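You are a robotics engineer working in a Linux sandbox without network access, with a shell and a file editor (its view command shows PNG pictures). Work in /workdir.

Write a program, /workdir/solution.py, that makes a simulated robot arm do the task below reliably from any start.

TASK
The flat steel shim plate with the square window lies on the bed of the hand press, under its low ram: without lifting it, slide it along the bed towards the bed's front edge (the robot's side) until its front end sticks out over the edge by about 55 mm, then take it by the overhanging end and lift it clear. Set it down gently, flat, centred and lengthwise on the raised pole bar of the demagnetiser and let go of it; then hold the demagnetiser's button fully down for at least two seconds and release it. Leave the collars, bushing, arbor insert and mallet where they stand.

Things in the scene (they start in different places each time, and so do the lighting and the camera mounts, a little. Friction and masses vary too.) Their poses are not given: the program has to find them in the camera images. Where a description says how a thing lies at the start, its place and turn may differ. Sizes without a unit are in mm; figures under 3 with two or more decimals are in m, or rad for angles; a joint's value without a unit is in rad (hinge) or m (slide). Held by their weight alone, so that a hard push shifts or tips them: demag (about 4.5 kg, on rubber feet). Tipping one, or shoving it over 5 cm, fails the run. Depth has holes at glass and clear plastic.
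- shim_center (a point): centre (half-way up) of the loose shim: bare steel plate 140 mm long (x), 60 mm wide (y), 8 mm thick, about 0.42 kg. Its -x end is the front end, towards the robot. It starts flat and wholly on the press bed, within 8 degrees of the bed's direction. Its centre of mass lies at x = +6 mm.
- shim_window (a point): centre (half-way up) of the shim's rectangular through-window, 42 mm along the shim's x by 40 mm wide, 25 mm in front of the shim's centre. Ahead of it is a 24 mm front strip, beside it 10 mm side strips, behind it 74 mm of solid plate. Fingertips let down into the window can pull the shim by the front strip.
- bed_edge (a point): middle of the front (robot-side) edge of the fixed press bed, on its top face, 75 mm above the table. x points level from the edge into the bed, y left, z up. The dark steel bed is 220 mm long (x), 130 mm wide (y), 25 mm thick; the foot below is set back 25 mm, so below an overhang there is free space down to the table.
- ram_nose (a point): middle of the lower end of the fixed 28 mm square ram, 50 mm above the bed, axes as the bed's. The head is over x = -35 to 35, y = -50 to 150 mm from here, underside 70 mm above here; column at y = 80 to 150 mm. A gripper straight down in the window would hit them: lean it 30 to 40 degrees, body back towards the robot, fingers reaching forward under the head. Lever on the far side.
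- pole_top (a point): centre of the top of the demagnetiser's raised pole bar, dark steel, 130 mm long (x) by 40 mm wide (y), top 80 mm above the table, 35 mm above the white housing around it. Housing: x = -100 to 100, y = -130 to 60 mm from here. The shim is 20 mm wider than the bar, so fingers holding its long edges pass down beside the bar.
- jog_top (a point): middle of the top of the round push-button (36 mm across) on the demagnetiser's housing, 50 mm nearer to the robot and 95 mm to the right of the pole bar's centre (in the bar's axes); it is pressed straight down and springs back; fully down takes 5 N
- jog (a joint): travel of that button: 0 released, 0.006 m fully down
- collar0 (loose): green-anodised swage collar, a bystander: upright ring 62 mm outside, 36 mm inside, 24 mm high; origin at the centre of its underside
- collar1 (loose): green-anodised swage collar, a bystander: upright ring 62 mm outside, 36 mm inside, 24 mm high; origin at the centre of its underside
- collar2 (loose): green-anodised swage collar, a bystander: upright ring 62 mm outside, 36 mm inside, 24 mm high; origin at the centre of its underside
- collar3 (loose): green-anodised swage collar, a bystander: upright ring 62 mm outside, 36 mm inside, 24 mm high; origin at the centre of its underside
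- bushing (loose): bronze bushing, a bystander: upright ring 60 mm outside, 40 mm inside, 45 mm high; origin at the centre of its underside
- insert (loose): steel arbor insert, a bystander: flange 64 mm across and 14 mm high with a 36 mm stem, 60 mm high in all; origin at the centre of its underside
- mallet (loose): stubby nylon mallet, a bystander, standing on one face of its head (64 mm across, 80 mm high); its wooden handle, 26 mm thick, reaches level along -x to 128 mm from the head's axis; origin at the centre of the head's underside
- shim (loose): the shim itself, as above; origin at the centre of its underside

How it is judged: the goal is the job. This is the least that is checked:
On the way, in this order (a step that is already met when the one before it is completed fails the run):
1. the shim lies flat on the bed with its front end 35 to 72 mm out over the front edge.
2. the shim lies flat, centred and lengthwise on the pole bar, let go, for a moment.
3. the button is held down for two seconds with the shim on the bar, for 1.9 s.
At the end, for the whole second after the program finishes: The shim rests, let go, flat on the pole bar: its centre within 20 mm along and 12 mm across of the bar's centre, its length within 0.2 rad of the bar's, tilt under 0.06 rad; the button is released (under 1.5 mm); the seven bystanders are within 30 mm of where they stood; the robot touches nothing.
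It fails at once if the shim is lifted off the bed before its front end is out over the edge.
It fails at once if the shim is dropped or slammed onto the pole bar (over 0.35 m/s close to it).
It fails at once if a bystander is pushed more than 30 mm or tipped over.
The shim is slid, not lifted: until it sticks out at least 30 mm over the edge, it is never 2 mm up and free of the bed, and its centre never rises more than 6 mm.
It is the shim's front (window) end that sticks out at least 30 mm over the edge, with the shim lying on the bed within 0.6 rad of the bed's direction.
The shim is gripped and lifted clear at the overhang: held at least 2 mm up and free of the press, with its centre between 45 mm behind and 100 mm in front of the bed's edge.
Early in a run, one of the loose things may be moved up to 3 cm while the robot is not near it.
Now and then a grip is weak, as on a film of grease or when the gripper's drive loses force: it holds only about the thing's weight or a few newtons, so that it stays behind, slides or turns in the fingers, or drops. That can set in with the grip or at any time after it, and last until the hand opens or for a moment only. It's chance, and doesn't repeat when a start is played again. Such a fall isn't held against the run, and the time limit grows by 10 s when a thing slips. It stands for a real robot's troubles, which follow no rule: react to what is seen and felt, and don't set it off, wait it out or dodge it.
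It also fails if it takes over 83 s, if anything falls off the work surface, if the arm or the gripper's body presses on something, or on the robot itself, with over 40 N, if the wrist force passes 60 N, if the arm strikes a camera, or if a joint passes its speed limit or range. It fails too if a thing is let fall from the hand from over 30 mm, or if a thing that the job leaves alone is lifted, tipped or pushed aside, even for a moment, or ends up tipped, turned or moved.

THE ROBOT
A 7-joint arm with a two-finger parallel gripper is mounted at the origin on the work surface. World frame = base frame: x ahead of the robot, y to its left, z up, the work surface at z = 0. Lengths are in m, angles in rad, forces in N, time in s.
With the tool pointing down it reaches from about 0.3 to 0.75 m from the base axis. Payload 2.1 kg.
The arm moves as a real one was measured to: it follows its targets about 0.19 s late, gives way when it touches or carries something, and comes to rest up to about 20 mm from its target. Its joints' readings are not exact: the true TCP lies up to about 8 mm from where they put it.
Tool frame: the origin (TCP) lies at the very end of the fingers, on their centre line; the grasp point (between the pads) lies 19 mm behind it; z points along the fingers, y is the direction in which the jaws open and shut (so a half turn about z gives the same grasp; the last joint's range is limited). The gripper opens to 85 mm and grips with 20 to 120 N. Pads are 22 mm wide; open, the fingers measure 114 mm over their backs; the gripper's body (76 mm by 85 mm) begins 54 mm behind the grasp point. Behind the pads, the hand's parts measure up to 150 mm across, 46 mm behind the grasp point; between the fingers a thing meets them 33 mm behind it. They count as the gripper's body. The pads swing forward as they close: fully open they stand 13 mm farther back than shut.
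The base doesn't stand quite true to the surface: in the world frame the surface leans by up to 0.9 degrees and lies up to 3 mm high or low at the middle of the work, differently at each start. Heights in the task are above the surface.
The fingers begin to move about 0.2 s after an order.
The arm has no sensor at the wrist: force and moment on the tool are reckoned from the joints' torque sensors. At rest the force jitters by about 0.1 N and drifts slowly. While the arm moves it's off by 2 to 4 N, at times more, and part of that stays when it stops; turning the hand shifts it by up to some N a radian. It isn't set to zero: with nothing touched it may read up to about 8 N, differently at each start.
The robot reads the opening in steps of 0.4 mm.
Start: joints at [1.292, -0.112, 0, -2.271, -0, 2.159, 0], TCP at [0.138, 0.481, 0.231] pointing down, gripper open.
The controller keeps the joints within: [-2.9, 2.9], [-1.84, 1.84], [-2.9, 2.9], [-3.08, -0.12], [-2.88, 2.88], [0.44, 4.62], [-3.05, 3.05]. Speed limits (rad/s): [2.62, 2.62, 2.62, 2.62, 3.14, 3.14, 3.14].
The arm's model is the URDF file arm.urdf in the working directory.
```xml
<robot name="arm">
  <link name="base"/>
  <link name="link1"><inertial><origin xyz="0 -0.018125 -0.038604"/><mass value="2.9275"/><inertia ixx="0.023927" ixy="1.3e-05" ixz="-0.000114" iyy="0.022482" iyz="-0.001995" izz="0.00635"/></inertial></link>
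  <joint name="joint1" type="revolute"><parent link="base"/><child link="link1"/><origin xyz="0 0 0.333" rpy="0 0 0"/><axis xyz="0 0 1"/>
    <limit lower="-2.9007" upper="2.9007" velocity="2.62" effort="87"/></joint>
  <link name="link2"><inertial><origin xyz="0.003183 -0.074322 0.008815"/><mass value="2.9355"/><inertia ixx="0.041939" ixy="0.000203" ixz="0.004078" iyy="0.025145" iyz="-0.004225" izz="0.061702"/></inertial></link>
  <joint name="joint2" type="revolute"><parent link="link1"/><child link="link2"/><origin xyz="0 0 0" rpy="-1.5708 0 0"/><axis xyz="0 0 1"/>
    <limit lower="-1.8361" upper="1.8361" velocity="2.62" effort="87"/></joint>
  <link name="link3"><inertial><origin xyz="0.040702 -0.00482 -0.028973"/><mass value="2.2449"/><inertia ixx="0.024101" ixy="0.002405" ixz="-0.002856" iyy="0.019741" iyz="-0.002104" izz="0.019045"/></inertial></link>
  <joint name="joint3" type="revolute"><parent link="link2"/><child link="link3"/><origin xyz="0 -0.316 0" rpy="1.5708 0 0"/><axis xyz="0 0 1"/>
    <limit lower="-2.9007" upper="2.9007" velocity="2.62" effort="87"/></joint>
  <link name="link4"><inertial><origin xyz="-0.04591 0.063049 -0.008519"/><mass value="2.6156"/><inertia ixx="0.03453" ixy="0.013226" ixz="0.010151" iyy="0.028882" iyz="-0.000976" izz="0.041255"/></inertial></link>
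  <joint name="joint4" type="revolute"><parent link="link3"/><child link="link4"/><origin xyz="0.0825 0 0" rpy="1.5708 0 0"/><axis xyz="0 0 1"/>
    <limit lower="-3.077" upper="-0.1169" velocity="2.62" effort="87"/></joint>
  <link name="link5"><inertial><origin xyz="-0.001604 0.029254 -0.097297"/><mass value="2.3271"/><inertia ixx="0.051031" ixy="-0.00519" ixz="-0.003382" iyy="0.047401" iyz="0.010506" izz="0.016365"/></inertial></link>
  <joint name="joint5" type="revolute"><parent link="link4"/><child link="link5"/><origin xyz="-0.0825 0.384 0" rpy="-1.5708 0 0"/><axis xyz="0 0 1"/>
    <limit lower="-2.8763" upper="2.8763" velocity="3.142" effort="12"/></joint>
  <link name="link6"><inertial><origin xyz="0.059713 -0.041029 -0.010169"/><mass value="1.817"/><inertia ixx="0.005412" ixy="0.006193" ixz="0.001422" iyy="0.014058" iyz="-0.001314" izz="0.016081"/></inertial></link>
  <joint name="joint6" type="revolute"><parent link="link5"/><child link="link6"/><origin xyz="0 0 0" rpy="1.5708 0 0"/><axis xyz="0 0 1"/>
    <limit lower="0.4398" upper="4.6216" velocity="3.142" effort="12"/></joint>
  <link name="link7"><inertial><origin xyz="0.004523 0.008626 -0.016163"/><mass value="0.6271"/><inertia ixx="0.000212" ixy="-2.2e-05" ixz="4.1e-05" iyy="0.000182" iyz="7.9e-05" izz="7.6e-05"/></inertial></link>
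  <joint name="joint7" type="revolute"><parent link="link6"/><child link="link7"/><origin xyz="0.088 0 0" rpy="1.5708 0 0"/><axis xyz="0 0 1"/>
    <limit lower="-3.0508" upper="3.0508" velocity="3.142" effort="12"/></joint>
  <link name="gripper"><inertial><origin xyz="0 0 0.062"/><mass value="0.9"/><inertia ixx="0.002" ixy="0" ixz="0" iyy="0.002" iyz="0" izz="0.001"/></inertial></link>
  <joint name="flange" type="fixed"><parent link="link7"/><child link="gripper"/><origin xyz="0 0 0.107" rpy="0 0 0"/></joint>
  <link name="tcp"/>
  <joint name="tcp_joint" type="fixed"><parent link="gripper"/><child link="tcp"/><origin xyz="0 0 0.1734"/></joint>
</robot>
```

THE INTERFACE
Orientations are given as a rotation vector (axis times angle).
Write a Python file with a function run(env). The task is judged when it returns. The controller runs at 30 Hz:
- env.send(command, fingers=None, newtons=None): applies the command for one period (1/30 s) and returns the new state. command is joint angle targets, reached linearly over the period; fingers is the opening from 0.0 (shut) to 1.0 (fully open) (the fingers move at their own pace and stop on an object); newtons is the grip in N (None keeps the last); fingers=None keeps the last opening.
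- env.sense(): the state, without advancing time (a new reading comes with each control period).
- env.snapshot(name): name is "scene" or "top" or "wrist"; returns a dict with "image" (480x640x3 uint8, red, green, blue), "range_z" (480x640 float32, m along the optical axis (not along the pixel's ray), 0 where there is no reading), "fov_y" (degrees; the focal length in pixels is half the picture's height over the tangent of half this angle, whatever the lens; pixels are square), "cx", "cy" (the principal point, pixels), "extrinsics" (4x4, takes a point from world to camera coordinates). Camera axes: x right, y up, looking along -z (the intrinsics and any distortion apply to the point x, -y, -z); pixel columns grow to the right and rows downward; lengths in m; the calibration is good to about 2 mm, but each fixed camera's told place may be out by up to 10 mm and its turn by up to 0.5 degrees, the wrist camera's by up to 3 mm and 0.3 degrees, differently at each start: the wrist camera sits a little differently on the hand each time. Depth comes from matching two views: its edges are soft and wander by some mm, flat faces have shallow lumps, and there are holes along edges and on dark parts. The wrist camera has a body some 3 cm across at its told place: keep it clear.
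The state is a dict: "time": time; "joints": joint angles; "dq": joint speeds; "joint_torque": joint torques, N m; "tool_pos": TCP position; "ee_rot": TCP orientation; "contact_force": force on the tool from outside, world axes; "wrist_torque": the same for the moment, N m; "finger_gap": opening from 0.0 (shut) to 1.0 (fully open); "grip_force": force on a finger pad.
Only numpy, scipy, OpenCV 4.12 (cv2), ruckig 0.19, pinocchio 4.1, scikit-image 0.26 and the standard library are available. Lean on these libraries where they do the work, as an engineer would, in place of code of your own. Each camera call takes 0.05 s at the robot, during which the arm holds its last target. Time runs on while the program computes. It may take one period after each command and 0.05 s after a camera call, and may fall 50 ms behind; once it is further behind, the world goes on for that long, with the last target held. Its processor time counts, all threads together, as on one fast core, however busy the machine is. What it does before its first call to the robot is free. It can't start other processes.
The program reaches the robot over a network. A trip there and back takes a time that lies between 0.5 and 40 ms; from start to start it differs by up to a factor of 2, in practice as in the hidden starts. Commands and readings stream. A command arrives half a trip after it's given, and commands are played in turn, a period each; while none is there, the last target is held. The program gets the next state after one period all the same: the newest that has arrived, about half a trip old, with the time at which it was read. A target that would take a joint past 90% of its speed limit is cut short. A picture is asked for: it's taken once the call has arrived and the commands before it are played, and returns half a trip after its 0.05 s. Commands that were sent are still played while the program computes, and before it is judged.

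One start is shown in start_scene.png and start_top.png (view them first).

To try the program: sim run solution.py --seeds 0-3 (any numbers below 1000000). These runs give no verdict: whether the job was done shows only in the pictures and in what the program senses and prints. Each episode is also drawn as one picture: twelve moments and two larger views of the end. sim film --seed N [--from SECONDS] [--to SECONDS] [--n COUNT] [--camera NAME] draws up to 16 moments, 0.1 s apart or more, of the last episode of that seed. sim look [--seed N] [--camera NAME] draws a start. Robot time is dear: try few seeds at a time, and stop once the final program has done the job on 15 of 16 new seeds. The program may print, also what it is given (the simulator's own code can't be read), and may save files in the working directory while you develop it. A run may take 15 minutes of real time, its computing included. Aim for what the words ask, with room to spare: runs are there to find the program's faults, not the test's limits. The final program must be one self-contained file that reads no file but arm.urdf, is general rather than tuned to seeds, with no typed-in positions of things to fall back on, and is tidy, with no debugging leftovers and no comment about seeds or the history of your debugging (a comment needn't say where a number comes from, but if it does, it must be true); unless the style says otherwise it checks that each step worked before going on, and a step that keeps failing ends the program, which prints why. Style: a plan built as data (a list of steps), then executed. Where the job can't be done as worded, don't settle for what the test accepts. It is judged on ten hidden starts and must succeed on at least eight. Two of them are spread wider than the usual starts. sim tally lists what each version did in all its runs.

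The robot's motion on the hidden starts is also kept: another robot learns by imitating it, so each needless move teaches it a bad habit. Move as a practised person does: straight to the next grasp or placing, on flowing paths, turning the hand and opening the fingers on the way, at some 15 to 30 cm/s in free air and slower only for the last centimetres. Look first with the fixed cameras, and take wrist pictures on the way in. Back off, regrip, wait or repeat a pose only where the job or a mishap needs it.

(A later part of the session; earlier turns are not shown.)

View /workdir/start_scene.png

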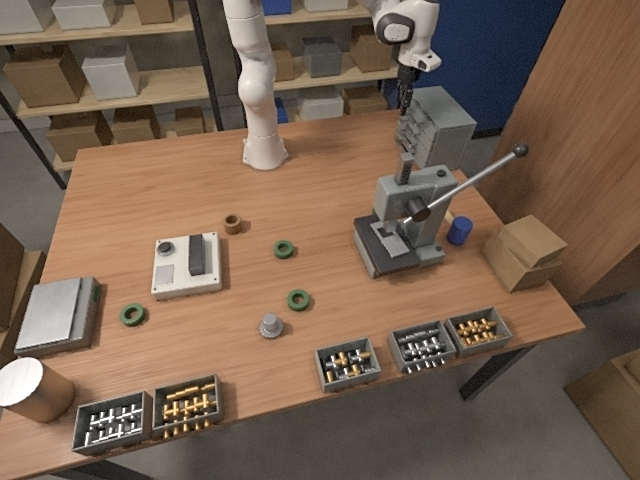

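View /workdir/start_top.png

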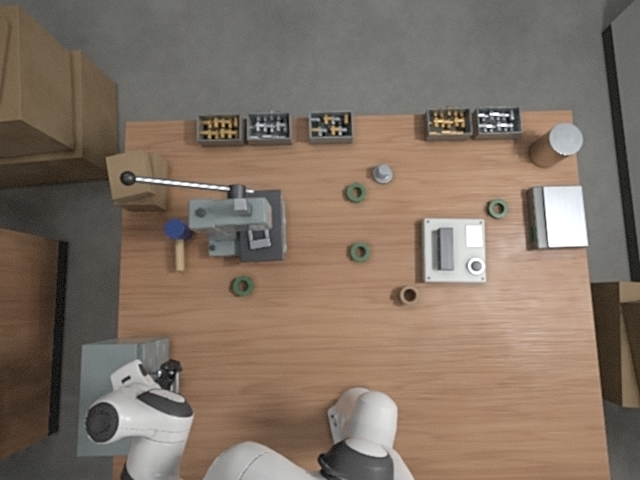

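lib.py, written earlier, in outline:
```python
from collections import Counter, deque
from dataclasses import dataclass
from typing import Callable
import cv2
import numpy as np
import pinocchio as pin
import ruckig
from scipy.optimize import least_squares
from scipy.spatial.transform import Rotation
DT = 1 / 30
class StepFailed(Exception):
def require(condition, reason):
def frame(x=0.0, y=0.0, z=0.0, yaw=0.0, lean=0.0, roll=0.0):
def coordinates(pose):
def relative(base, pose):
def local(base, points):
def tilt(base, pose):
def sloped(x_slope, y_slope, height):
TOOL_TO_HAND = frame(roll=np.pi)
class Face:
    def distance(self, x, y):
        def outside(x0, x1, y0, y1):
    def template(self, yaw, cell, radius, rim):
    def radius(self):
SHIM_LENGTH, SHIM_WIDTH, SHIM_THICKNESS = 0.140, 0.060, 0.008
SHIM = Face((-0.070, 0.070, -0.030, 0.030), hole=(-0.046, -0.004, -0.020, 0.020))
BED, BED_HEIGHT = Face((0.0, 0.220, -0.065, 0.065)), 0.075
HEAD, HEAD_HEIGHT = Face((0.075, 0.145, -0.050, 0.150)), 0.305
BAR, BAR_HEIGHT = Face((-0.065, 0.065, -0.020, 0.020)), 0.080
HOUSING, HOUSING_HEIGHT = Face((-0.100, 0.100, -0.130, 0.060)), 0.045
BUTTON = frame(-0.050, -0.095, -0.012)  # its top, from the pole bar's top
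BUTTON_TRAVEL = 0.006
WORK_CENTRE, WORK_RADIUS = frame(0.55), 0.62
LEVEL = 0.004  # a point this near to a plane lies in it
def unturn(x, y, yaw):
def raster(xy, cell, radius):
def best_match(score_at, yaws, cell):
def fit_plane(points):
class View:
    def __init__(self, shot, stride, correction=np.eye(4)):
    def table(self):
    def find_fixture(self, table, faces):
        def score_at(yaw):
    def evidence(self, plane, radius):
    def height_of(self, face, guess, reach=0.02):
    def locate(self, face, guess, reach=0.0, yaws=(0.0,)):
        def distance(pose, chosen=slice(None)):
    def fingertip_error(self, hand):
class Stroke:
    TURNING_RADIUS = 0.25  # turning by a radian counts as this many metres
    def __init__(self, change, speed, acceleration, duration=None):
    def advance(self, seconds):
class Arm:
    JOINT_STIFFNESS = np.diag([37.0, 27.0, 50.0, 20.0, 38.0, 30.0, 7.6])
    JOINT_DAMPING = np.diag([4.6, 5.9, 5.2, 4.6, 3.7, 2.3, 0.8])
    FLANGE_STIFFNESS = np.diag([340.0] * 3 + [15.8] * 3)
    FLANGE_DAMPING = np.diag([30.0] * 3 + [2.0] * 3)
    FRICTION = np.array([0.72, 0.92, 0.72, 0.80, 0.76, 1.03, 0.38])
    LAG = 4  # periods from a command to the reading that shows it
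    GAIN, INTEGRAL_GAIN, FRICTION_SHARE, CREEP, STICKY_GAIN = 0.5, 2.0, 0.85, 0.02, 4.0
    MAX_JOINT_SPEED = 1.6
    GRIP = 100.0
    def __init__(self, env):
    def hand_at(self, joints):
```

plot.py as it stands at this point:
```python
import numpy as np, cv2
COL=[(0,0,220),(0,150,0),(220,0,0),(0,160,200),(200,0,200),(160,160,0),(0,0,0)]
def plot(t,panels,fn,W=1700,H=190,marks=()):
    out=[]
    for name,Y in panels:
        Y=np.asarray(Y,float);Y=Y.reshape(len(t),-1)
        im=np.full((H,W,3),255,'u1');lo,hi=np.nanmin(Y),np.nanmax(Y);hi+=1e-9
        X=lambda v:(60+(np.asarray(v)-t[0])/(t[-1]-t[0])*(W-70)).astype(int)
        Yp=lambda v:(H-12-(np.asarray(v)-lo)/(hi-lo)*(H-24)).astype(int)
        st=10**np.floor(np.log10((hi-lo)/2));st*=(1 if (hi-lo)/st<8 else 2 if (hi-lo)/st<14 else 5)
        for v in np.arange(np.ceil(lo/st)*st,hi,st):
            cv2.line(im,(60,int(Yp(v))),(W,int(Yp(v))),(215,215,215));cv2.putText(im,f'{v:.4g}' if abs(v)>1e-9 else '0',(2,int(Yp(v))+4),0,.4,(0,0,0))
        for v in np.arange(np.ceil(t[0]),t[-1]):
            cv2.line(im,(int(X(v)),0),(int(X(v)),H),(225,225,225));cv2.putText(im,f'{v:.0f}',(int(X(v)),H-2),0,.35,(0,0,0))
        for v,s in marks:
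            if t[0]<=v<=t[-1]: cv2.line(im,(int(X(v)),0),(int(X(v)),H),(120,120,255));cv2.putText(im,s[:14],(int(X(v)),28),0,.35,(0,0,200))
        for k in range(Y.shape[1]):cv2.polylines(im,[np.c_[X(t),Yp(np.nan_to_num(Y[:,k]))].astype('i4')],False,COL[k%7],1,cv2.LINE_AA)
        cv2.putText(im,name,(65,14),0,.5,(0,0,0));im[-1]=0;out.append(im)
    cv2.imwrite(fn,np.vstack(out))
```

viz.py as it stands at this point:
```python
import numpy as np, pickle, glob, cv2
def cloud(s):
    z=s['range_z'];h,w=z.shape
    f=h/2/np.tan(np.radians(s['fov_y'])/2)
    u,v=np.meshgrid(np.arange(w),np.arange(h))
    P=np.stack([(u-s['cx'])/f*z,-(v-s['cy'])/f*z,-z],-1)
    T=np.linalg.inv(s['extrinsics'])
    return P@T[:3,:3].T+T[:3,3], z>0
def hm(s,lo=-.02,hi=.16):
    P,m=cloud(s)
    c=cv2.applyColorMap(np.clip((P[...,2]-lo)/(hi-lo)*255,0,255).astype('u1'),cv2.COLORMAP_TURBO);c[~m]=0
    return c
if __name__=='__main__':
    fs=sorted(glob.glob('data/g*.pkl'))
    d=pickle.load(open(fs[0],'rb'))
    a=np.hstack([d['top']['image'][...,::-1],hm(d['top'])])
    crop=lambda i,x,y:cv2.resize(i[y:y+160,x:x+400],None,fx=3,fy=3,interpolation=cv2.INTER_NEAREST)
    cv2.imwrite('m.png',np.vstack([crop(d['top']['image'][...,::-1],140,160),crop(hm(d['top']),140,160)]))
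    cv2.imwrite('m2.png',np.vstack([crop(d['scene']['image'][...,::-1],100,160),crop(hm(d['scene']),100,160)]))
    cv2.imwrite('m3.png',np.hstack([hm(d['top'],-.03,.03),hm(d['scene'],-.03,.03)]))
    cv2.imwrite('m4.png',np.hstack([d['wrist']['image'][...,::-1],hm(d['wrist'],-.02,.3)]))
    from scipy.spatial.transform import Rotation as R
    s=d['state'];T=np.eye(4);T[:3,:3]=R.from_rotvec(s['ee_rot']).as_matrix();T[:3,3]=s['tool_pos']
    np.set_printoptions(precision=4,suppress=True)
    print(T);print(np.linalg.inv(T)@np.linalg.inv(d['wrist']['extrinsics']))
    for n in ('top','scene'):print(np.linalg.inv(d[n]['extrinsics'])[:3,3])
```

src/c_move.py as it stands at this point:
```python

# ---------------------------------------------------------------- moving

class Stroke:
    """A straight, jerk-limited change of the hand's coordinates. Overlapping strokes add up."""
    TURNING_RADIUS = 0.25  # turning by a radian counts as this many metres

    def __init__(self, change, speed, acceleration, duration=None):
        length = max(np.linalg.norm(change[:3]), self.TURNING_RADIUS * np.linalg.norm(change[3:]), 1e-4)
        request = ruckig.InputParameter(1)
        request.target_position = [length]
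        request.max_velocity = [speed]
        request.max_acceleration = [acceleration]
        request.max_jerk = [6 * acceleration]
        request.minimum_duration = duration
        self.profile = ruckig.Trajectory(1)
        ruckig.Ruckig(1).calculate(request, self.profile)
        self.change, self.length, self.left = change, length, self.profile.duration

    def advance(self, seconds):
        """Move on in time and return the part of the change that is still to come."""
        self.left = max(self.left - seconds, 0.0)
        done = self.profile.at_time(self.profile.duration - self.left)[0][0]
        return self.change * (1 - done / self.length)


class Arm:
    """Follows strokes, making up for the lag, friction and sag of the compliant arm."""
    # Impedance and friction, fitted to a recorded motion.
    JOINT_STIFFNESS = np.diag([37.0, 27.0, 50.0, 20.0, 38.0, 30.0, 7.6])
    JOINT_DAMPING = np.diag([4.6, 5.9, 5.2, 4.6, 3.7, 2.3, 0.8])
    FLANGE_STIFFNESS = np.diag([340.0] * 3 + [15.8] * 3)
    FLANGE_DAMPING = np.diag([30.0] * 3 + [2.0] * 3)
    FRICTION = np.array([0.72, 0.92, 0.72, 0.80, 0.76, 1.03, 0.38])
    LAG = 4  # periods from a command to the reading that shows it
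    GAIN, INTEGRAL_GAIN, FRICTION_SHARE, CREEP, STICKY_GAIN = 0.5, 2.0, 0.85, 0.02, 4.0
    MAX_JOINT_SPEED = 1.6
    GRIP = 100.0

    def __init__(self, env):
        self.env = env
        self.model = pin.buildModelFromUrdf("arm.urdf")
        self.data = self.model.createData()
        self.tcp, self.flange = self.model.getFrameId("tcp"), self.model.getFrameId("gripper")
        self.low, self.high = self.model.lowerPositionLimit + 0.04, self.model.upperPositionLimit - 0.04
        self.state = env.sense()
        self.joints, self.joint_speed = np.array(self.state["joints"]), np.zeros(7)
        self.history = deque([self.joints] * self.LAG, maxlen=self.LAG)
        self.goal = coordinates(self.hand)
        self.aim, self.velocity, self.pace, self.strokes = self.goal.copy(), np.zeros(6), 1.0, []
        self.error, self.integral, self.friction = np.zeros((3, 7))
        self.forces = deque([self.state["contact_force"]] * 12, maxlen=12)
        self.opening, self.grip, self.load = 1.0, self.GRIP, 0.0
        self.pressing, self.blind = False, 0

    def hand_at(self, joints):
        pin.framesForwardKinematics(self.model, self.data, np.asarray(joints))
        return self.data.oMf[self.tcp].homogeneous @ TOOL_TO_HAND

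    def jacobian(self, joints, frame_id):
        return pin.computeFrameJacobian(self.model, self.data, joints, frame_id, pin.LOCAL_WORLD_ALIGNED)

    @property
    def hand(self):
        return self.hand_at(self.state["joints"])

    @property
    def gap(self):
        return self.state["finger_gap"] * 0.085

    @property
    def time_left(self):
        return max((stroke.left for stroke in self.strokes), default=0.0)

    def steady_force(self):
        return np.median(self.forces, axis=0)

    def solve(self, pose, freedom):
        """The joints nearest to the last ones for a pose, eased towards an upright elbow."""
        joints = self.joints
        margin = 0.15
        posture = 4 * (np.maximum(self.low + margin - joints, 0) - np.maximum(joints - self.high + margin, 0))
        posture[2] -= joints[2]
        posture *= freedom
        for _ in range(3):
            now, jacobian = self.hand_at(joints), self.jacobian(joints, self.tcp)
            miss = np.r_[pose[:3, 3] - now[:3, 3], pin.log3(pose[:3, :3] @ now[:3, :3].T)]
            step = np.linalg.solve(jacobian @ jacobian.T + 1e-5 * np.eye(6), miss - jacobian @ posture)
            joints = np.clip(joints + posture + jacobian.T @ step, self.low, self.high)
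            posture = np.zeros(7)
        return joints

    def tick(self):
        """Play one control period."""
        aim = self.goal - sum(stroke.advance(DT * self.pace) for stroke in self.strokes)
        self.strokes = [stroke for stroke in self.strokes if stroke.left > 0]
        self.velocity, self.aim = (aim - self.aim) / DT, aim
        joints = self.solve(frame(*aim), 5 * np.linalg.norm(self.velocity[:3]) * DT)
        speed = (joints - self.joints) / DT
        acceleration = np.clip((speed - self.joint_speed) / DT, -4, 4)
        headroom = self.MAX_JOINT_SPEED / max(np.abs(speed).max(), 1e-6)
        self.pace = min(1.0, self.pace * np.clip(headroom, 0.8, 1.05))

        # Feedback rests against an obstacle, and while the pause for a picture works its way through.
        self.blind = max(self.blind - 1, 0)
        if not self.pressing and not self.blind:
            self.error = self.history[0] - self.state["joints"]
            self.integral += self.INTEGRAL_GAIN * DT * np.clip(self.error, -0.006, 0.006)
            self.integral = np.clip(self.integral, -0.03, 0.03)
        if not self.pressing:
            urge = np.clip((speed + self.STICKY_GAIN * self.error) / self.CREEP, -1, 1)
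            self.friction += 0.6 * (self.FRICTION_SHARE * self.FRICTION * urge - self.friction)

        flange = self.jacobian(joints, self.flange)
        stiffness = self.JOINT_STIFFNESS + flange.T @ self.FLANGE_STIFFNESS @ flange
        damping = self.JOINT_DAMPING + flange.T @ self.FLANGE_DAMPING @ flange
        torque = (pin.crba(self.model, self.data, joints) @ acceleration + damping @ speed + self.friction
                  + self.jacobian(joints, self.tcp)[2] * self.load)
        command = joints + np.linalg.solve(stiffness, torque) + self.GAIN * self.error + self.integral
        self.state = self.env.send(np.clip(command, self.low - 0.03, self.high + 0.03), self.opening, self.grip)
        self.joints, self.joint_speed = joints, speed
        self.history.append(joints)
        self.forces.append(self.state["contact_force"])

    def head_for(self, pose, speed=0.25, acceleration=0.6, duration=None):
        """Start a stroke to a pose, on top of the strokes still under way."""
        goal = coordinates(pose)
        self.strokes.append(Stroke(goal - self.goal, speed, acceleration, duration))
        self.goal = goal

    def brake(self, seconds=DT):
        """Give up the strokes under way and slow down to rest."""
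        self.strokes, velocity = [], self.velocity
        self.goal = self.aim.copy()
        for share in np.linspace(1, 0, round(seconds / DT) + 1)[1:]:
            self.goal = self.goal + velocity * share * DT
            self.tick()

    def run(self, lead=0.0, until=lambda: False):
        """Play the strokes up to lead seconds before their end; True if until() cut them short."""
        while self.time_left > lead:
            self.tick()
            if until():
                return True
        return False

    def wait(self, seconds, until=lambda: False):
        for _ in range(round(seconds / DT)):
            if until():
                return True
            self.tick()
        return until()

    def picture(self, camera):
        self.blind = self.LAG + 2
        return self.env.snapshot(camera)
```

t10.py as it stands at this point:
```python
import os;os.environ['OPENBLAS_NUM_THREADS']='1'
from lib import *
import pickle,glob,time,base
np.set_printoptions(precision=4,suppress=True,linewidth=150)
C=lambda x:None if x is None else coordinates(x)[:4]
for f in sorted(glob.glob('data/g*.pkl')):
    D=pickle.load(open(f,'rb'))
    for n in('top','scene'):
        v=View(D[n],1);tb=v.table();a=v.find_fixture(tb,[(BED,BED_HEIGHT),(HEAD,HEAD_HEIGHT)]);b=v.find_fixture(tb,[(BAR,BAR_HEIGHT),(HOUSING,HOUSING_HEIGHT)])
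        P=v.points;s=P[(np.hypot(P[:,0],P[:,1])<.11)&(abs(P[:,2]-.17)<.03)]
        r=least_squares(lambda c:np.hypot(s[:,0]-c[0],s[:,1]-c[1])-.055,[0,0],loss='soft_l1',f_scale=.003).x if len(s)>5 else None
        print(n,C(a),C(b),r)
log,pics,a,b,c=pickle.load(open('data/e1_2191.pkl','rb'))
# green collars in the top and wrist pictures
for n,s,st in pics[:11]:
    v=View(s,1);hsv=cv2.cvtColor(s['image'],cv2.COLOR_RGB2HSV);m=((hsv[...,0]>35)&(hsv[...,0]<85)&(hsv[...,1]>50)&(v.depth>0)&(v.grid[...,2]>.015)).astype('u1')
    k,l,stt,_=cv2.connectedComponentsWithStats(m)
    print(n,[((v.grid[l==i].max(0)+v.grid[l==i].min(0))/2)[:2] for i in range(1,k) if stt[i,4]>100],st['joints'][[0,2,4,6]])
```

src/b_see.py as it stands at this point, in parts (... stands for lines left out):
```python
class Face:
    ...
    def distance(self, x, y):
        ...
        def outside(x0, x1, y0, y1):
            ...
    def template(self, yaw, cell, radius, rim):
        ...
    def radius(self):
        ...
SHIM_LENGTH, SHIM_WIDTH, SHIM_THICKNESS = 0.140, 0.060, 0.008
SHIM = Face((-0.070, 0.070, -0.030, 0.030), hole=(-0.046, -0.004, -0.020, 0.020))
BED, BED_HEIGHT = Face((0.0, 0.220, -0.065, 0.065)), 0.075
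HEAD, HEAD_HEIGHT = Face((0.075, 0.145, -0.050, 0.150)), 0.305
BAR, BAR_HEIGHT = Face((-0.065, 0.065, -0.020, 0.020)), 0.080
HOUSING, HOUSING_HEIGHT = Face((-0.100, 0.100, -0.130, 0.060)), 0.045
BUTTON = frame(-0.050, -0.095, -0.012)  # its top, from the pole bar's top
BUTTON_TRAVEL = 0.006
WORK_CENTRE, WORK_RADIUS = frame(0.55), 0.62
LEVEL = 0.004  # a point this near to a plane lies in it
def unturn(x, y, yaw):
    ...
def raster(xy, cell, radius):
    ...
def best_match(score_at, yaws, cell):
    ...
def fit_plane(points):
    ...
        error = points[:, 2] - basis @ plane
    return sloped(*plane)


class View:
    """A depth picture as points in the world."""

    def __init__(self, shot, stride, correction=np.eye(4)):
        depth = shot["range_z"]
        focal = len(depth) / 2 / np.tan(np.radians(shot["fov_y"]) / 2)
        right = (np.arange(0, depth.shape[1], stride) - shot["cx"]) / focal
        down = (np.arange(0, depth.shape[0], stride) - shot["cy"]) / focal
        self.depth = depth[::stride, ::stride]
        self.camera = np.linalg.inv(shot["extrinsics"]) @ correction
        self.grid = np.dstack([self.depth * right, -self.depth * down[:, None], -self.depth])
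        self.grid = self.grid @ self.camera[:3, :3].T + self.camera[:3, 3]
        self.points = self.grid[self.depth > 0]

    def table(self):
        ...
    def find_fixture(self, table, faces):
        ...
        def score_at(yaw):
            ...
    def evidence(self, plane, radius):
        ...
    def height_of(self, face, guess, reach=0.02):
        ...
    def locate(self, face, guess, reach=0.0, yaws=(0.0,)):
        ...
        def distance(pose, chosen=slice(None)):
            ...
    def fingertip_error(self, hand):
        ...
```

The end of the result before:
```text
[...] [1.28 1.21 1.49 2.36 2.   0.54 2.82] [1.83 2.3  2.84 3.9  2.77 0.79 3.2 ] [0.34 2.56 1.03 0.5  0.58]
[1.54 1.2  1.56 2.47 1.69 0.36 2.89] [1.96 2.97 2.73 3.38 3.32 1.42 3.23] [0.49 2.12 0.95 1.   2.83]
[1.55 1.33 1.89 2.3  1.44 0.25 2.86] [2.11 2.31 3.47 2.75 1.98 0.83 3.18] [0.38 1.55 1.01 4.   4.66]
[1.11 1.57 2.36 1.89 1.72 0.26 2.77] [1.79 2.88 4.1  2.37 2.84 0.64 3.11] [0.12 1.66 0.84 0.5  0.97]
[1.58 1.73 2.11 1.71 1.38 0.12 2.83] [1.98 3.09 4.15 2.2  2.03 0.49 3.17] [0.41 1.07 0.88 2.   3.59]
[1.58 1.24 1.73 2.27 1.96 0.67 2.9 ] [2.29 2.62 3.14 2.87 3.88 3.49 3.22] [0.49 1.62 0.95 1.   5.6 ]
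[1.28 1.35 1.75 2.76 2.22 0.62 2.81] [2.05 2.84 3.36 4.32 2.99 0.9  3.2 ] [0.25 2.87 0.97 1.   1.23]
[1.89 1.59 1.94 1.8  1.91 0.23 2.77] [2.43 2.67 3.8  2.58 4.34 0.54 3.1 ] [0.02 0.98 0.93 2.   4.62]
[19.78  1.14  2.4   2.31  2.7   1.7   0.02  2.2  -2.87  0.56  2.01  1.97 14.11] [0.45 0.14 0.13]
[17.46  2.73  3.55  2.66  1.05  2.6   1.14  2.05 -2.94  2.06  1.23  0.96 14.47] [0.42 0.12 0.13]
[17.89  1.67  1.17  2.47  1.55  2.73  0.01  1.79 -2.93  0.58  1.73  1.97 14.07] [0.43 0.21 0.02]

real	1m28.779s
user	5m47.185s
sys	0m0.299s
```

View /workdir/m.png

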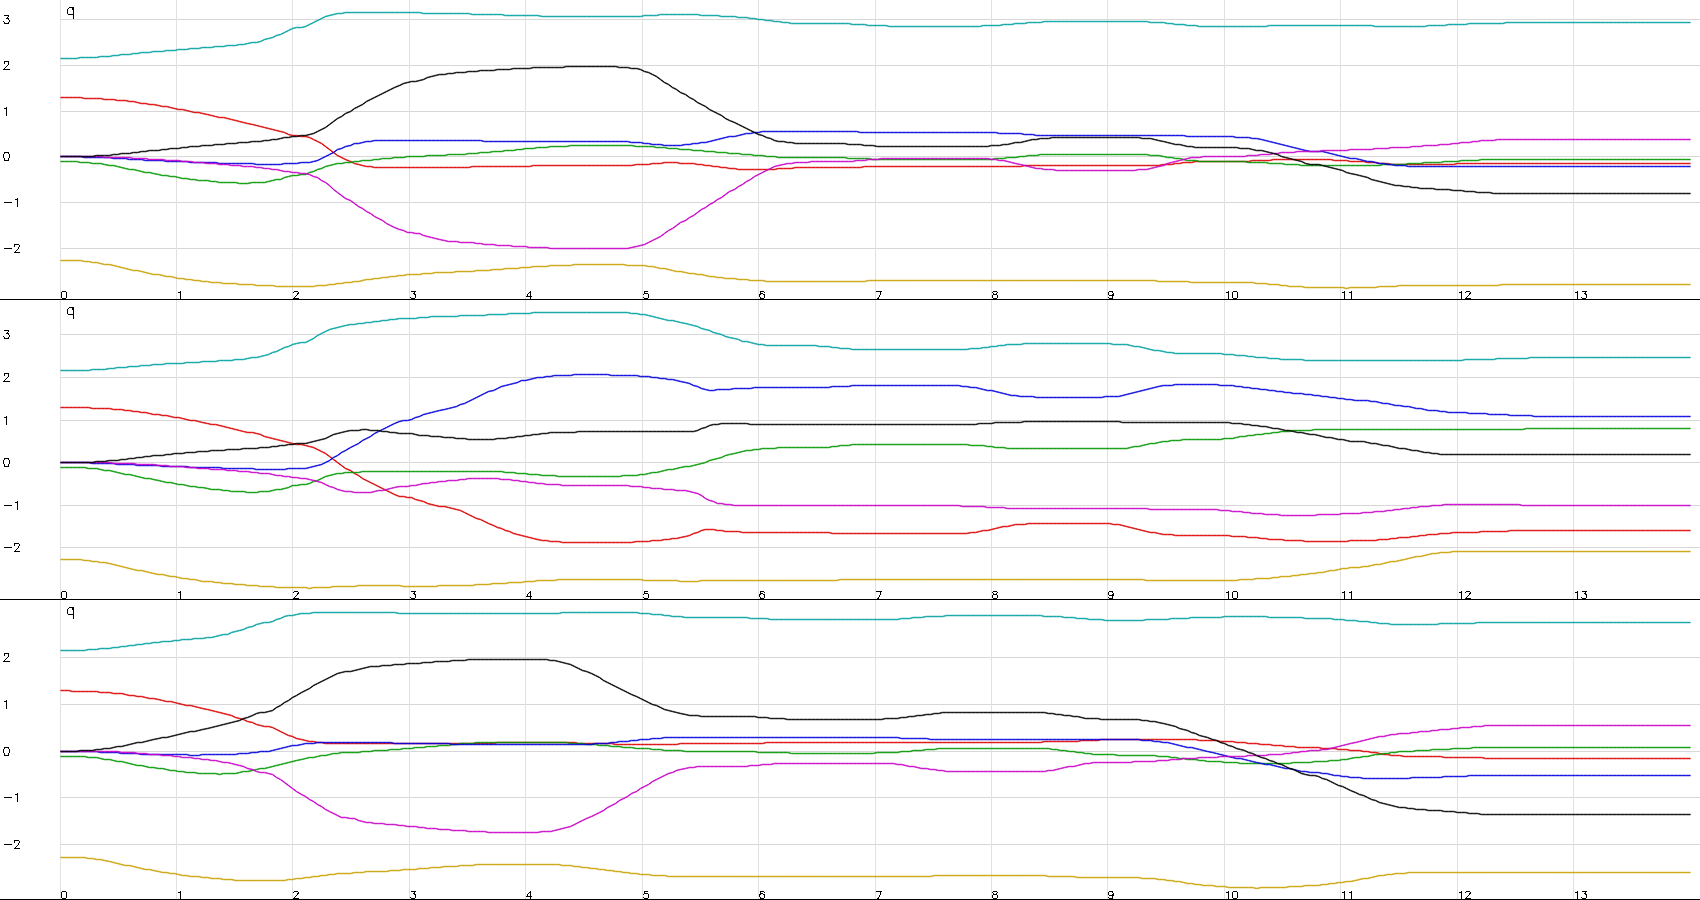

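```bash
cd /workdir; python - <<'E'
s=open('src/c_move.py').read()
s=s.replace("0.5, 2.0, 0.85, 0.02, 4.0","0.3, 1.6, 0.95, 0.01, 3.5")
s=s.replace("""            step = np.linalg.solve(jacobian @ jacobian.T + 1e-5 * np.eye(6), miss - jacobian @ posture)
            joints = np.clip(joints + posture + jacobian.T @ step, self.low, self.high)""","""            spread = self.MOBILITY[:, None] * jacobian.T
            step = np.linalg.solve(jacobian @ spread + 1e-6 * np.eye(6), miss - jacobian @ posture)
            joints = np.clip(joints + posture + spread @ step, self.low, self.high)""")
s=s.replace("    GRIP = 100.0","    MOBILITY = np.array([1, 1, 0.1, 1, 2, 2, 2])  # how readily each joint is used\n    PULL = 5\n    GRIP = 100.0").replace("5 * np.linalg.norm(self.vel","self.PULL * np.linalg.norm(self.vel")
open('src/c_move.py','w').write(s)
E
cat src/a_head.py src/b_see.py src/c_move.py > lib.py
cat > t14.py <<'E'
import os;os.environ['OPENBLAS_NUM_THREADS']='1'
from lib import *
import itertools
from multiprocessing import Pool
np.set_printoptions(precision=2,suppress=True,linewidth=170)
class E:
    def sense(s): return dict(joints=np.array([1.292,-.107,0,-2.2703,0,2.1594,0]),contact_force=np.zeros(3))
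    def send(s,c,*a): return dict(joints=s.arm.joints,contact_force=np.zeros(3))
def trial(x,y,yaw,rel,**kw):
    env=E();arm=env.arm=type('A',(Arm,),kw)(env);L=[];tk=arm.tick
    def tick(): tk();L.append([*arm.joints,abs(arm.joint_speed).max(),np.linalg.norm(arm.hand_at(arm.joints)[:3,3]-arm.aim[:3])*1e3])
    arm.tick=tick;r=np.radians;bed=frame(x,y,.075,yaw);bar=frame(.47,-.15,.08,0)
    tw=np.clip(np.arctan2(y,x)-rel-yaw,-.25,0) if rel else 0
    arm.head_for(bed@frame(-.04,0,.15,tw,r(18)));arm.run(.9);arm.head_for(bed@frame(.04,0,.045,tw,r(33)),.2,.4);arm.run(.3)
    arm.head_for(bed@frame(.08,0,.008,tw,r(33)),.06,.2);arm.run()
    arm.head_for(bed@frame(-.018,0,.005,0,r(12)),.09,.25);arm.run()
    arm.head_for(bed@frame(-.024,0,.025,0,r(12)),.1,.4);arm.run(.1)
    arm.head_for(bar@frame(-.03,0,.015,0,r(12)));arm.run()
    L=np.array(L);return [abs(L[:,2]).max(),L[:,3].min(),abs(L[:,4]).max(),abs(L[:,6]).max(),L[:,7].max(),L[:,8].max(),abs(np.diff(L[:,:7],axis=0)).sum()]
G=list(itertools.product((.39,.43,.48,.54,.6),(.05,.1,.16,.25,.38),(-.3,-.15,0,.1,.2,.3)))
def ev(a):
    w,p,rel=a;o=np.array([trial(*g,rel,MOBILITY=np.array([1,1,w,1,2,2,2]),PULL=p) for g in G]);return a,o
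with Pool(4) as P:
  for a,o in P.map(ev,list(itertools.product((1,.3,.1,.03),(5,15),(0,.2)))):
    bad=(o[:,0]>1)|(o[:,2]>2.7)|(o[:,3]>2.9)|(o[:,4]>2.3)|(o[:,5]>2)
    print(a,o.mean(0),abs(o).max(0),bad.sum(),[G[i] for i in np.flatnonzero(bad)] if bad.sum()<14 else '')
E
time python t14.py
```

```text
(1, 5, 0) [ 0.47 -2.79  1.3   1.54  1.9   1.04 13.87] [ 2.79  3.04  2.84  2.69  9.26 74.9  25.32] 20 
(1, 5, 0.2) [ 0.35 -2.79  1.4   1.68  2.2   1.48 13.96] [  2.86   3.04   2.84   3.01  99.1  210.33  33.37] 3 [(0.39, 0.05, 0.3), (0.43, 0.05, 0.3), (0.48, 0.05, 0.3)]
(1, 15, 0) [ 0.33 -2.79  1.3   1.53  1.94  0.96 13.75] [ 2.25  3.04  2.84  3.01 12.48 31.36 23.42] 22 
(1, 15, 0.2) [ 0.3  -2.79  1.4   1.65  1.67  0.32 14.23] [ 1.83  3.04  2.23  2.33  4.17 19.85 23.16] 9 [(0.39, 0.05, 0), (0.39, 0.05, 0.1), (0.39, 0.05, 0.2), (0.39, 0.05, 0.3), (0.39, 0.1, 0.1), (0.39, 0.1, 0.2), (0.39, 0.1, 0.3), (0.43, 0.05, 0.3), (0.48, 0.05, 0.3)]
(0.3, 5, 0) [ 0.22 -2.79  1.37  1.6   1.96  0.92 13.52] [ 1.92  3.04  2.84  3.01 14.05 28.99 24.34] 19 
(0.3, 5, 0.2) [ 0.15 -2.79  1.48  1.73  1.67  0.38 13.81] [ 1.74  3.04  2.35  2.41  3.36 21.83 21.89] 6 [(0.39, 0.05, 0), (0.39, 0.05, 0.1), (0.39, 0.05, 0.2), (0.39, 0.05, 0.3), (0.43, 0.05, 0.3), (0.48, 0.05, 0.3)]
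(0.3, 15, 0) [ 0.17 -2.79  1.38  1.6   2.03  1.18 13.55] [ 1.72  3.04  2.84  3.01 15.6  52.81 22.93] 18 
(0.3, 15, 0.2) [ 0.13 -2.79  1.5   1.74  1.72  0.49 13.94] [ 1.74  3.04  2.35  2.41  5.76 25.17 27.26] 8 [(0.39, 0.05, -0.15), (0.39, 0.05, 0), (0.39, 0.05, 0.1), (0.39, 0.05, 0.2), (0.39, 0.05, 0.3), (0.43, 0.05, 0.3), (0.48, 0.05, 0.3), (0.54, 0.05, 0.3)]
(0.1, 5, 0) [ 0.08 -2.79  1.44  1.66  2.04  1.11 13.46] [ 0.86  3.04  2.59  2.59 25.58 52.01 20.43] 20 
(0.1, 5, 0.2) [ 0.07 -2.79  1.52  1.76  1.7   0.47 13.75] [ 1.7   3.04  2.44  2.42  2.68 24.91 23.73] 8 [(0.39, 0.05, -0.15), (0.39, 0.05, 0), (0.39, 0.05, 0.1), (0.39, 0.05, 0.2), (0.39, 0.05, 0.3), (0.43, 0.05, 0.3), (0.48, 0.05, 0.3), (0.54, 0.05, 0.3)]
(0.1, 15, 0) [ 0.06 -2.79  1.44  1.66  2.01  0.96 13.48] [ 0.85  3.04  2.6   2.6  16.18 28.63 20.62] 18 
(0.1, 15, 0.2) [ 0.06 -2.79  1.53  1.77  1.71  0.51 13.8 ] [ 1.68  3.04  2.46  2.43  2.73 25.84 25.7 ] 8 [(0.39, 0.05, -0.15), (0.39, 0.05, 0), (0.39, 0.05, 0.1), (0.39, 0.05, 0.2), (0.39, 0.05, 0.3), (0.43, 0.05, 0.3), (0.48, 0.05, 0.3), (0.54, 0.05, 0.3)]
(0.03, 5, 0) [ 0.03 -2.79  1.51  1.72  2.16  0.97 13.62] [ 0.34  3.04  2.76  2.75 16.28 30.45 21.42] 21 
(0.03, 5, 0.2) [ 0.03 -2.79  1.54  1.78  1.72  0.5  13.76] [ 1.67  3.04  2.6   2.61  2.94 25.7  25.49] 8 [(0.39, 0.05, -0.15), (0.39, 0.05, 0), (0.39, 0.05, 0.1), (0.39, 0.05, 0.2), (0.39, 0.05, 0.3), (0.43, 0.05, 0.3), (0.48, 0.05, 0.3), (0.54, 0.05, 0.3)]
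(0.03, 15, 0) [ 0.02 -2.79  1.51  1.73  2.12  1.19 13.67] [ 0.35  3.04  2.8   2.79 19.94 62.93 21.13] 21 
(0.03, 15, 0.2) [ 0.03 -2.79  1.55  1.78  1.72  0.51 13.78] [ 1.66  3.04  2.6   2.62  3.05 25.96 26.89] 8 [(0.39, 0.05, -0.15), (0.39, 0.05, 0), (0.39, 0.05, 0.1), (0.39, 0.05, 0.2), (0.39, 0.05, 0.3), (0.43, 0.05, 0.3), (0.48, 0.05, 0.3), (0.54, 0.05, 0.3)]

real	0m27.728s
user	1m47.649s
sys	0m0.183s
```

```bash
cd /workdir; python - <<'E'
s=open('src/c_move.py').read()
s=s.replace("[1, 1, 0.1, 1, 2, 2, 2]","[1, 1, 0.3, 1, 2, 2, 2]").replace("    PULL = 5\n","").replace("self.PULL *","5 *")
open('src/c_move.py','w').write(s)
E
cat > src/d_job.py <<'E'

# ---------------------------------------------------------------- the job

OVERHANG = 0.055
SHIM_WEIGHT = 4.1
PAD_HALF_WIDTH = 0.011
CARRY_LEAN = np.radians(12)
GRIP_DEPTH = 0.017  # from the TCP back along the fingers to the shim's middle plane
CARRY_HEIGHT = 0.035  # of the shim above the bed and the pole bar
SEARCH_YAWS = np.radians([-12, -6, 0, 6, 12])


class Job:
    """The robot and what it knows of the scene."""

    def __init__(self, env):
        self.arm = Arm(env)
        self.table = self.bed = self.bar = self.shim = None
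        self.mount = None  # the wrist camera in the hand's frame
        self.correction = np.eye(4)  # from the wrist camera's told frame to its true one
        self.held = None  # the shim in the hand's frame
        self.twist = 0.0

    def look(self):
        return View(self.arm.picture("wrist"), 2, self.correction)

    def hand_in(self, view):
        return view.camera @ np.linalg.inv(self.mount)

    def see_bed(self, view, reach=0.0):
        bed = view.locate(BED, view.height_of(BED, self.bed), reach)
        if bed is not None:
            self.bed = bed
        return bed is not None

    def see_bar(self, view, reach=0.0):
        bar = view.locate(BAR, view.height_of(BAR, self.bar), reach)
        if bar is not None:
            self.bar = bar
        return bar is not None

    def see_shim_on(self, view, support, centre, reach):
        """Look for the shim lying flat on a support, about the point centre of its top face."""
        shim = view.locate(SHIM, support @ frame(*centre, SHIM_THICKNESS), reach, SEARCH_YAWS)
        if shim is None or tilt(support, shim) > 0.05:
            return False
        x, y, _, yaw = coordinates(relative(support, shim))[:4]
        self.shim = support @ frame(x, y, SHIM_THICKNESS, yaw)
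        return True

    def overhang(self):
        return -(relative(self.bed, self.shim) @ frame(-SHIM_LENGTH / 2))[0, 3]

    def touch(self, pose, newtons, speed, acceleration):
        """Head for a pose, and stop early if something pushes the hand up."""
        arm = self.arm
        arm.head_for(pose, speed, acceleration)
        recent = deque([arm.steady_force()[2]] * 12, maxlen=12)

        def pushed():
            rise = arm.state["contact_force"][2] - np.median(recent)
            recent.append(arm.state["contact_force"][2])
            return rise > newtons

        touched = arm.run(until=pushed) or arm.wait(arm.LAG * DT, until=pushed)
        if touched:
            arm.pressing = True
            arm.brake()
        return touched


def survey(job):
    arm = job.arm
    wrist = View(arm.picture("wrist"), 1)
    told = relative(arm.hand, wrist.camera)
    job.mount = frame(*-wrist.fingertip_error(arm.hand)) @ told
    job.correction = relative(told, job.mount)
    for camera in ("top", "scene"):
        view = View(arm.picture(camera), 1)
        job.table = view.table()
        job.bed = view.find_fixture(job.table, [(BED, BED_HEIGHT), (HEAD, HEAD_HEIGHT)])
        job.bar = view.find_fixture(job.table, [(BAR, BAR_HEIGHT), (HOUSING, HOUSING_HEIGHT)])
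        if job.bed is not None and job.bar is not None:
            break
    require(job.bed is not None, "the press is not in view")
    require(job.bar is not None, "the demagnetiser is not in view")
    # A leaning hand in the arm's own plane straightens the wrist, so it is kept turned out of it.
    x, y, _, yaw = coordinates(job.bed)[:4]
    bearing = np.arctan2(y, x) - yaw
    job.twist = bearing - np.copysign(max(abs(bearing), 0.2), bearing + 0.05) if abs(bearing) < 0.2 else 0.0


def reach_press(job):
    arm = job.arm
    height = max(local(job.bed, arm.hand[:3, 3])[2], 0.08)
    arm.head_for(job.bed @ frame(-0.05, 0, height, job.twist, np.radians(18)))
    arm.run(lead=1.0)
    arm.head_for(job.bed @ frame(-0.005, 0, 0.07, job.twist, np.radians(28)), 0.15, 0.4)
    rough = job.bed
    for lead in (0.7, 0.35, 0.0):
        arm.run(lead)
        view = job.look()
        if job.see_bed(view, 0.06) and job.see_shim_on(view, job.bed, (0.105, 0), 0.06):
            break
    else:
        raise StepFailed("the shim is not seen on the bed")
    # The fixed camera's error at the press is much the same at the demagnetiser.
    job.bar = frame(*(job.bed - rough)[:3, 3]) @ job.bar


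def tip_at(job, x, y, height, yaw, lean):
    """The hand's pose that puts the shut fingers' lowest edge at a point of the bed."""
    return job.bed @ frame(x, y, height, yaw, lean) @ frame(PAD_HALF_WIDTH)


def window_pose(job, height):
    """The fingertips just behind the front strip, leaning more the deeper it lies under the ram."""
    x, y = (relative(job.bed, job.shim) @ frame(SHIM.hole[0] + 0.011))[:2, 3]
    lean = np.radians(np.interp(x, (0.075, 0.100), (33, 40)))
    return tip_at(job, x - 0.3 * height, y, height, job.twist, lean)


def hook_window(job):
    arm = job.arm
    arm.opening = 0.0
    arm.head_for(window_pose(job, 0.022), 0.15, 0.35, duration=1.0)
    arm.run(lead=0.25)
    view = job.look()
    job.see_bed(view, 0.012)
    require(job.see_shim_on(view, job.bed, relative(job.bed, job.shim)[:2, 3], 0.036), "the shim is lost from view")
    require(arm.wait(0.5, until=lambda: arm.gap < 0.003), "the fingers do not shut")
    if np.linalg.norm((window_pose(job, 0.022) - frame(*arm.goal))[:3, 3]) > 0.006:
        arm.head_for(window_pose(job, 0.022), 0.1, 0.35)
        arm.run(lead=0.25)
    job.touch(window_pose(job, 0.002), 5.0, 0.05, 0.12)
    arm.pressing = False
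    height = (relative(job.bed, arm.hand) @ frame(-PAD_HALF_WIDTH))[2, 3]
    require(height < 0.0055, "the fingertips did not get down into the window")


def slide_out(job):
    """Pull by the front strip, righting the hand as it leaves the head; then lift out and open."""
    arm = job.arm
    y = (relative(job.bed, arm.hand) @ frame(-PAD_HALF_WIDTH))[1, 3]
    x = SHIM.hole[0] + SHIM_LENGTH / 2 - OVERHANG + 0.001
    rest = arm.steady_force()
    arm.head_for(tip_at(job, x, y, 0.003, 0, CARRY_LEAN), 0.09, 0.2)
    if arm.run(until=lambda: np.linalg.norm(arm.state["contact_force"] - rest) > 25):
        arm.brake()
        raise StepFailed("the shim is jammed")
    arm.head_for(tip_at(job, x + 0.004, y, 0.016, 0, CARRY_LEAN), 0.08, 0.3)
    arm.wait(0.15)
    arm.opening = 1.0
    require(arm.wait(1.5, until=lambda: arm.gap > 0.070), "the fingers do not open")
    view = job.look()
    job.see_bed(view, 0.012)
    require(job.see_shim_on(view, job.bed, (SHIM_LENGTH / 2 - OVERHANG, y), 0.03), "the shim did not follow the fingers")
    require(job.overhang() > OVERHANG - 0.010, f"the shim sticks out only {job.overhang() * 1000:.0f} mm")


def grip_pose(shim, along, lean, depth):
    return shim @ frame(along, 0, -SHIM_THICKNESS / 2, lean=lean) @ frame(z=-depth)


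def close_on_shim(job):
    arm = job.arm
    arm.opening = 0.0
    gaps = deque([1.0] * 4, maxlen=4)

    def stopped():
        gaps.append(arm.gap)
        return arm.gap < SHIM_WIDTH + 0.012 and np.ptp(gaps) < 0.0005

    arm.wait(1.5, until=stopped)
    require(abs(arm.gap - SHIM_WIDTH) < 0.005, f"the fingers closed to {arm.gap * 1000:.0f} mm")
    job.held = relative(arm.hand, job.shim)


def grip_overhang(job):
    arm = job.arm
    x, _, _, yaw = coordinates(relative(job.bed, job.shim))[:4]
    clearance = 0.018 + 0.045 * abs(np.sin(yaw))  # keeps both pads off the bed's front face
    arm.head_for(grip_pose(job.shim, -(x + clearance) / np.cos(yaw), CARRY_LEAN, GRIP_DEPTH), 0.08, 0.3)
    arm.run(lead=0.1)
    close_on_shim(job)


def check_hold(job, view):
    require(abs(job.arm.gap - SHIM_WIDTH) < 0.005, "the shim fell from the fingers")
    hand = job.hand_in(view)
    shim = view.locate(SHIM, hand @ job.held, 0.009)
    require(shim is not None, "the shim slipped in the fingers")
    job.held = relative(hand, shim)
    print('held', coordinates(job.held).round(4))


def lift(job):
    arm = job.arm
    arm.load = SHIM_WEIGHT
    arm.head_for(frame(z=CARRY_HEIGHT) @ frame(*arm.goal), 0.1, 0.3)
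    arm.run(lead=0.2)
    check_hold(job, job.look())


def over_bar(job, height):
    return job.bar @ frame(z=SHIM_THICKNESS + height) @ np.linalg.inv(job.held)


def carry(job):
    arm = job.arm
    arm.head_for(over_bar(job, CARRY_HEIGHT))
    arm.run(lead=1.0)
    seen = False
    for lead in (0.9, 0.45, 0.0):
        arm.run(lead)
        view = job.look()
        check_hold(job, view)
        if job.see_bar(view, 0.05):
            seen = True
            break
    require(seen, "the pole bar is not seen")


def set_down(job):
    arm = job.arm
    arm.head_for(over_bar(job, 0.020), 0.1, 0.3)
    arm.run(lead=0.25)
    view = job.look()
    check_hold(job, view)
    job.see_bar(view, 0.012)
    touched = job.touch(over_bar(job, -0.003), 4.0, 0.05, 0.08) or job.touch(over_bar(job, -0.008), 2.5, 0.015, 0.08)
    height = relative(job.bar, arm.hand @ job.held)[2, 3] - SHIM_THICKNESS
    require(touched and height < 0.006, "the shim did not come down on the bar")


def check_on_bar(job):
    require(job.see_shim_on(job.look(), job.bar, (0, 0), 0.024), "the shim is not lying on the bar")
    x, y, _, yaw = coordinates(relative(job.bar, job.shim))[:4]
    print('on bar', x, y, yaw)
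    require(abs(x) < 0.012 and abs(y) < 0.007 and abs(yaw) < 0.1, "the shim is not centred on the bar")


def let_go(job):
    arm = job.arm
    arm.opening, arm.load, job.held = 1.0, 0.0, None
    require(arm.wait(1.5, until=lambda: arm.gap > SHIM_WIDTH + 0.008), "the fingers do not open")
    arm.pressing = False
    arm.head_for(frame(z=0.040) @ arm.hand, 0.12, 0.4)
    arm.run(lead=0.2)
    check_on_bar(job)


def hold_button(job):
    arm = job.arm
    button = job.bar @ BUTTON
    arm.head_for(button @ frame(z=0.035), 0.2, 0.5)
    arm.opening = 0.0
    arm.run(lead=0.4)
    arm.head_for(button @ frame(z=0.004), 0.08, 0.25)
    arm.run(lead=0.25)
    rest = arm.steady_force()[2]
    arm.head_for(button @ frame(z=-0.020), 0.02, 0.2)
    pushed = arm.run(until=lambda: arm.state["contact_force"][2] - rest > 8)
    arm.pressing = True
    arm.brake()
    require(pushed, "the button was not felt")
    down_since = None
    for _ in range(round(5 / DT)):
        arm.tick()
        force = arm.state["contact_force"][2] - rest
        arm.goal[2] += 0.0002 * np.sign(np.clip(force, 11, 20) - force) * -1
        depth = -local(button, arm.hand[:3, 3])[2]
        if force < 9 or abs(depth - BUTTON_TRAVEL) > 0.0035:
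            down_since = None
        elif down_since is None:
            down_since = arm.state["time"]
        elif arm.state["time"] - down_since > 2.3:
            print('button', force, depth)
            return
    raise StepFailed(f"the button did not stay down ({force:.0f} N at {depth * 1000:.0f} mm)")


def release_button(job):
    arm = job.arm
    arm.head_for(job.bar @ BUTTON @ frame(z=0.05), 0.15, 0.4)
    arm.wait(0.2)
    arm.pressing = False
    arm.run()
    arm.wait(0.2)


@dataclass(frozen=True)
class Step:
    name: str
    action: Callable


PLAN = [Step(f.__name__, f) for f in (survey, reach_press, hook_window, slide_out, grip_overhang, lift, carry, set_down, let_go, hold_button, release_button)]


def perform(job, step):
    return step.action(job)


def run(env):
    job = Job(env)
    for step in PLAN:
        try:
            perform(job, step)
        except StepFailed as failure:
            print(step.name, failure)
            job.arm.brake(0.2); job.arm.wait(1.0); job.look()
            return
E
cat > src/z_dev.py <<'E'

import pickle as _pk, os as _os, time as _tm, traceback as _tb
_run, _perform = run, perform
_L = dict(ticks=[], pics=[], marks=[])
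class _Env:
    def __init__(s, e): s.e = e; s.job = None
    def sense(s): return s.e.sense()
    def send(s, c, f=None, n=None):
        if s.job is not None: f, n = _fault(s.job, f, n)
        st = s.e.send(c, f, n)
        if s.job is not None: _L['ticks'].append((np.array(c), st, s.job.arm.aim.copy(), f))
        return st
    def snapshot(s, n):
        p = s.e.snapshot(n); _L['pics'].append((n, p, s.e.sense())); return p
def _fault(job, f, n): return f, n
def perform(job, step):
    job.arm.env.job = job
    t = job.arm.state['time']; _L['marks'].append((t, step.name))
    try:
        return _perform(job, step)
    finally:
        C = lambda x: None if x is None else coordinates(x)[:4].round(4).tolist()
        _L.setdefault('know', []).append((step.name, job.arm.state['time'], {k: getattr(job, k) for k in ('table', 'bed', 'bar', 'shim', 'held', 'mount', 'correction')}))
        if _os.path.exists('verbose'):
            print(f"{t:5.2f} {step.name}: bed {C(job.bed)} bar {C(job.bar)} shim/bed {None if job.shim is None else C(relative(job.bed, job.shim))}")
def run(env):
    try: _run(_Env(env))
    except Exception: print(_tb.format_exc())
    fn = f'data/r{int(_tm.time()) % 100000}_{_os.getpid()}.pkl'; print(fn); _pk.dump(_L, open(fn, 'wb'))
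E
cat > build.sh <<'E'
cat src/a_head.py src/b_see.py src/c_move.py src/d_job.py > solution.py
cat solution.py src/z_dev.py > dev.py
E
cat > show.py <<'E'
import sys,pickle;from solution import *;from plot import plot;from viz import hm
L=pickle.load(open(sys.argv[1],'rb'));T=L['ticks'];t=np.array([x[1]['time'] for x in T]);G=lambda k:np.array([x[1][k] for x in T])
aim=np.array([x[2] for x in T]);p=G('tool_pos');e=p[3:]-aim[:-3,:3];e=np.vstack([e[:3]*0,e])
v=np.linalg.norm(np.gradient(p,t,axis=0),axis=1)
s=(t>=float(sys.argv[2]))&(t<=float(sys.argv[3])) if len(sys.argv)>3 else t>0
M=np.array([Rotation.from_rotvec(x[1]['ee_rot']).inv().apply(x[1]['wrist_torque']) for x in T])
plot(t[s],[(n,y[s]) for n,y in [('err mm',np.clip(e*1e3,-8,8)),('z',np.c_[p[:,2],aim[:,2]]),('speed',v),('F',G('contact_force')),('M',M),('gap',G('finger_gap')*85),('grip',G('grip_force')),('q',G('joints'))]],'m.png',H=160,marks=L['marks'])
ims=[]
for n,x,st in L['pics']:
    if n=='wrist' and (len(sys.argv)<4 or float(sys.argv[2])<=st['time']<=float(sys.argv[3])):
        im=cv2.resize(x['image'][...,::-1],(480,360));cv2.putText(im,f"{st['time']:.2f}",(5,20),0,.7,(255,255,0),2);ims.append(im)
while len(ims)%4:ims.append(ims[0]*0)
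cv2.imwrite('m2.png',np.vstack([np.hstack(ims[i:i+4]) for i in range(0,len(ims),4)]))
E
touch verbose; sh build.sh; sim run dev.py --seeds 0
```

```text
seed 0: ran (21.85 s, 0.24 s of it while the program computed)
  peaks (forces smoothed over 0.04 s; joint_speed as a share of its limit): {'wrist_N': 13.07, 'joint_speed': 0.57}
  printed:
     0.00 survey: bed [0.4481, 0.1912, 0.0816, -0.1396] bar [0.4901, -0.2768, 0.0816, -0.2094] shim/bed None
     0.00 reach_press: bed [0.4464, 0.1889, 0.0807, -0.1501] bar [0.4884, -0.2791, 0.0807, -0.2094] shim/bed [0.1212, 0.0095, 0.008, 0.0582]
     1.97 hook_window: bed [0.4424, 0.1896, 0.078, -0.1461] bar [0.4884, -0.2791, 0.0807, -0.2094] shim/bed [0.1226, 0.01, 0.008, 0.0658]
     4.47 slide_out: bed [0.4424, 0.1896, 0.078, -0.1461] bar [0.4884, -0.2791, 0.0807, -0.2094] shim/bed [0.0137, 0.0064, 0.008, 0.0083]
     7.23 grip_overhang: bed [0.4424, 0.1896, 0.078, -0.1461] bar [0.4884, -0.2791, 0.0807, -0.2094] shim/bed [0.0137, 0.0064, 0.008, 0.0083]
    held [ 3.140e-02  1.000e-04  1.460e-02  6.000e-04 -2.136e-01 -2.800e-03]
     8.62 lift: bed [0.4424, 0.1896, 0.078, -0.1461] bar [0.4884, -0.2791, 0.0807, -0.2094] shim/bed [0.0137, 0.0064, 0.008, 0.0083]
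    held [ 0.0314 -0.      0.0146  0.0035 -0.2136 -0.0024]
    held [ 3.13e-02  1.00e-04  1.46e-02  2.00e-04 -2.14e-01 -3.20e-03]
     9.32 carry: bed [0.4424, 0.1896, 0.078, -0.1461] bar [0.4886, -0.3014, 0.0819, -0.2046] shim/bed [0.0137, 0.0064, 0.008, 0.0083]
    held [ 3.140e-02  2.000e-04  1.450e-02  3.200e-03 -2.141e-01 -9.000e-04]
    11.53 set_down: bed [0.4424, 0.1896, 0.078, -0.1461] bar [0.4883, -0.3019, 0.0807, -0.206] shim/bed [0.0137, 0.0064, 0.008, 0.0083]
    on bar 0.0004569998051673352 -0.0008709870499938599 -0.0011562738067034672
    13.27 let_go: bed [0.4424, 0.1896, 0.078, -0.1461] bar [0.4883, -0.3019, 0.0807, -0.206] shim/bed [0.1173, -0.4804, 0.0141, -0.061]
    button 11.451338498267964 0.00827307848687493
    14.23 hold_button: bed [0.4424, 0.1896, 0.078, -0.1461] bar [0.4883, -0.3019, 0.0807, -0.206] shim/bed [0.1173, -0.4804, 0.0141, -0.061]
    19.25 release_button: bed [0.4424, 0.1896, 0.078, -0.1461] bar [0.4883, -0.3019, 0.0807, -0.206] shim/bed [0.1173, -0.4804, 0.0141, -0.061]
    data/r20688_3686.pkl
seed 0 drawn, picture: /workdir/pics/film_9_0.png
1 run
```

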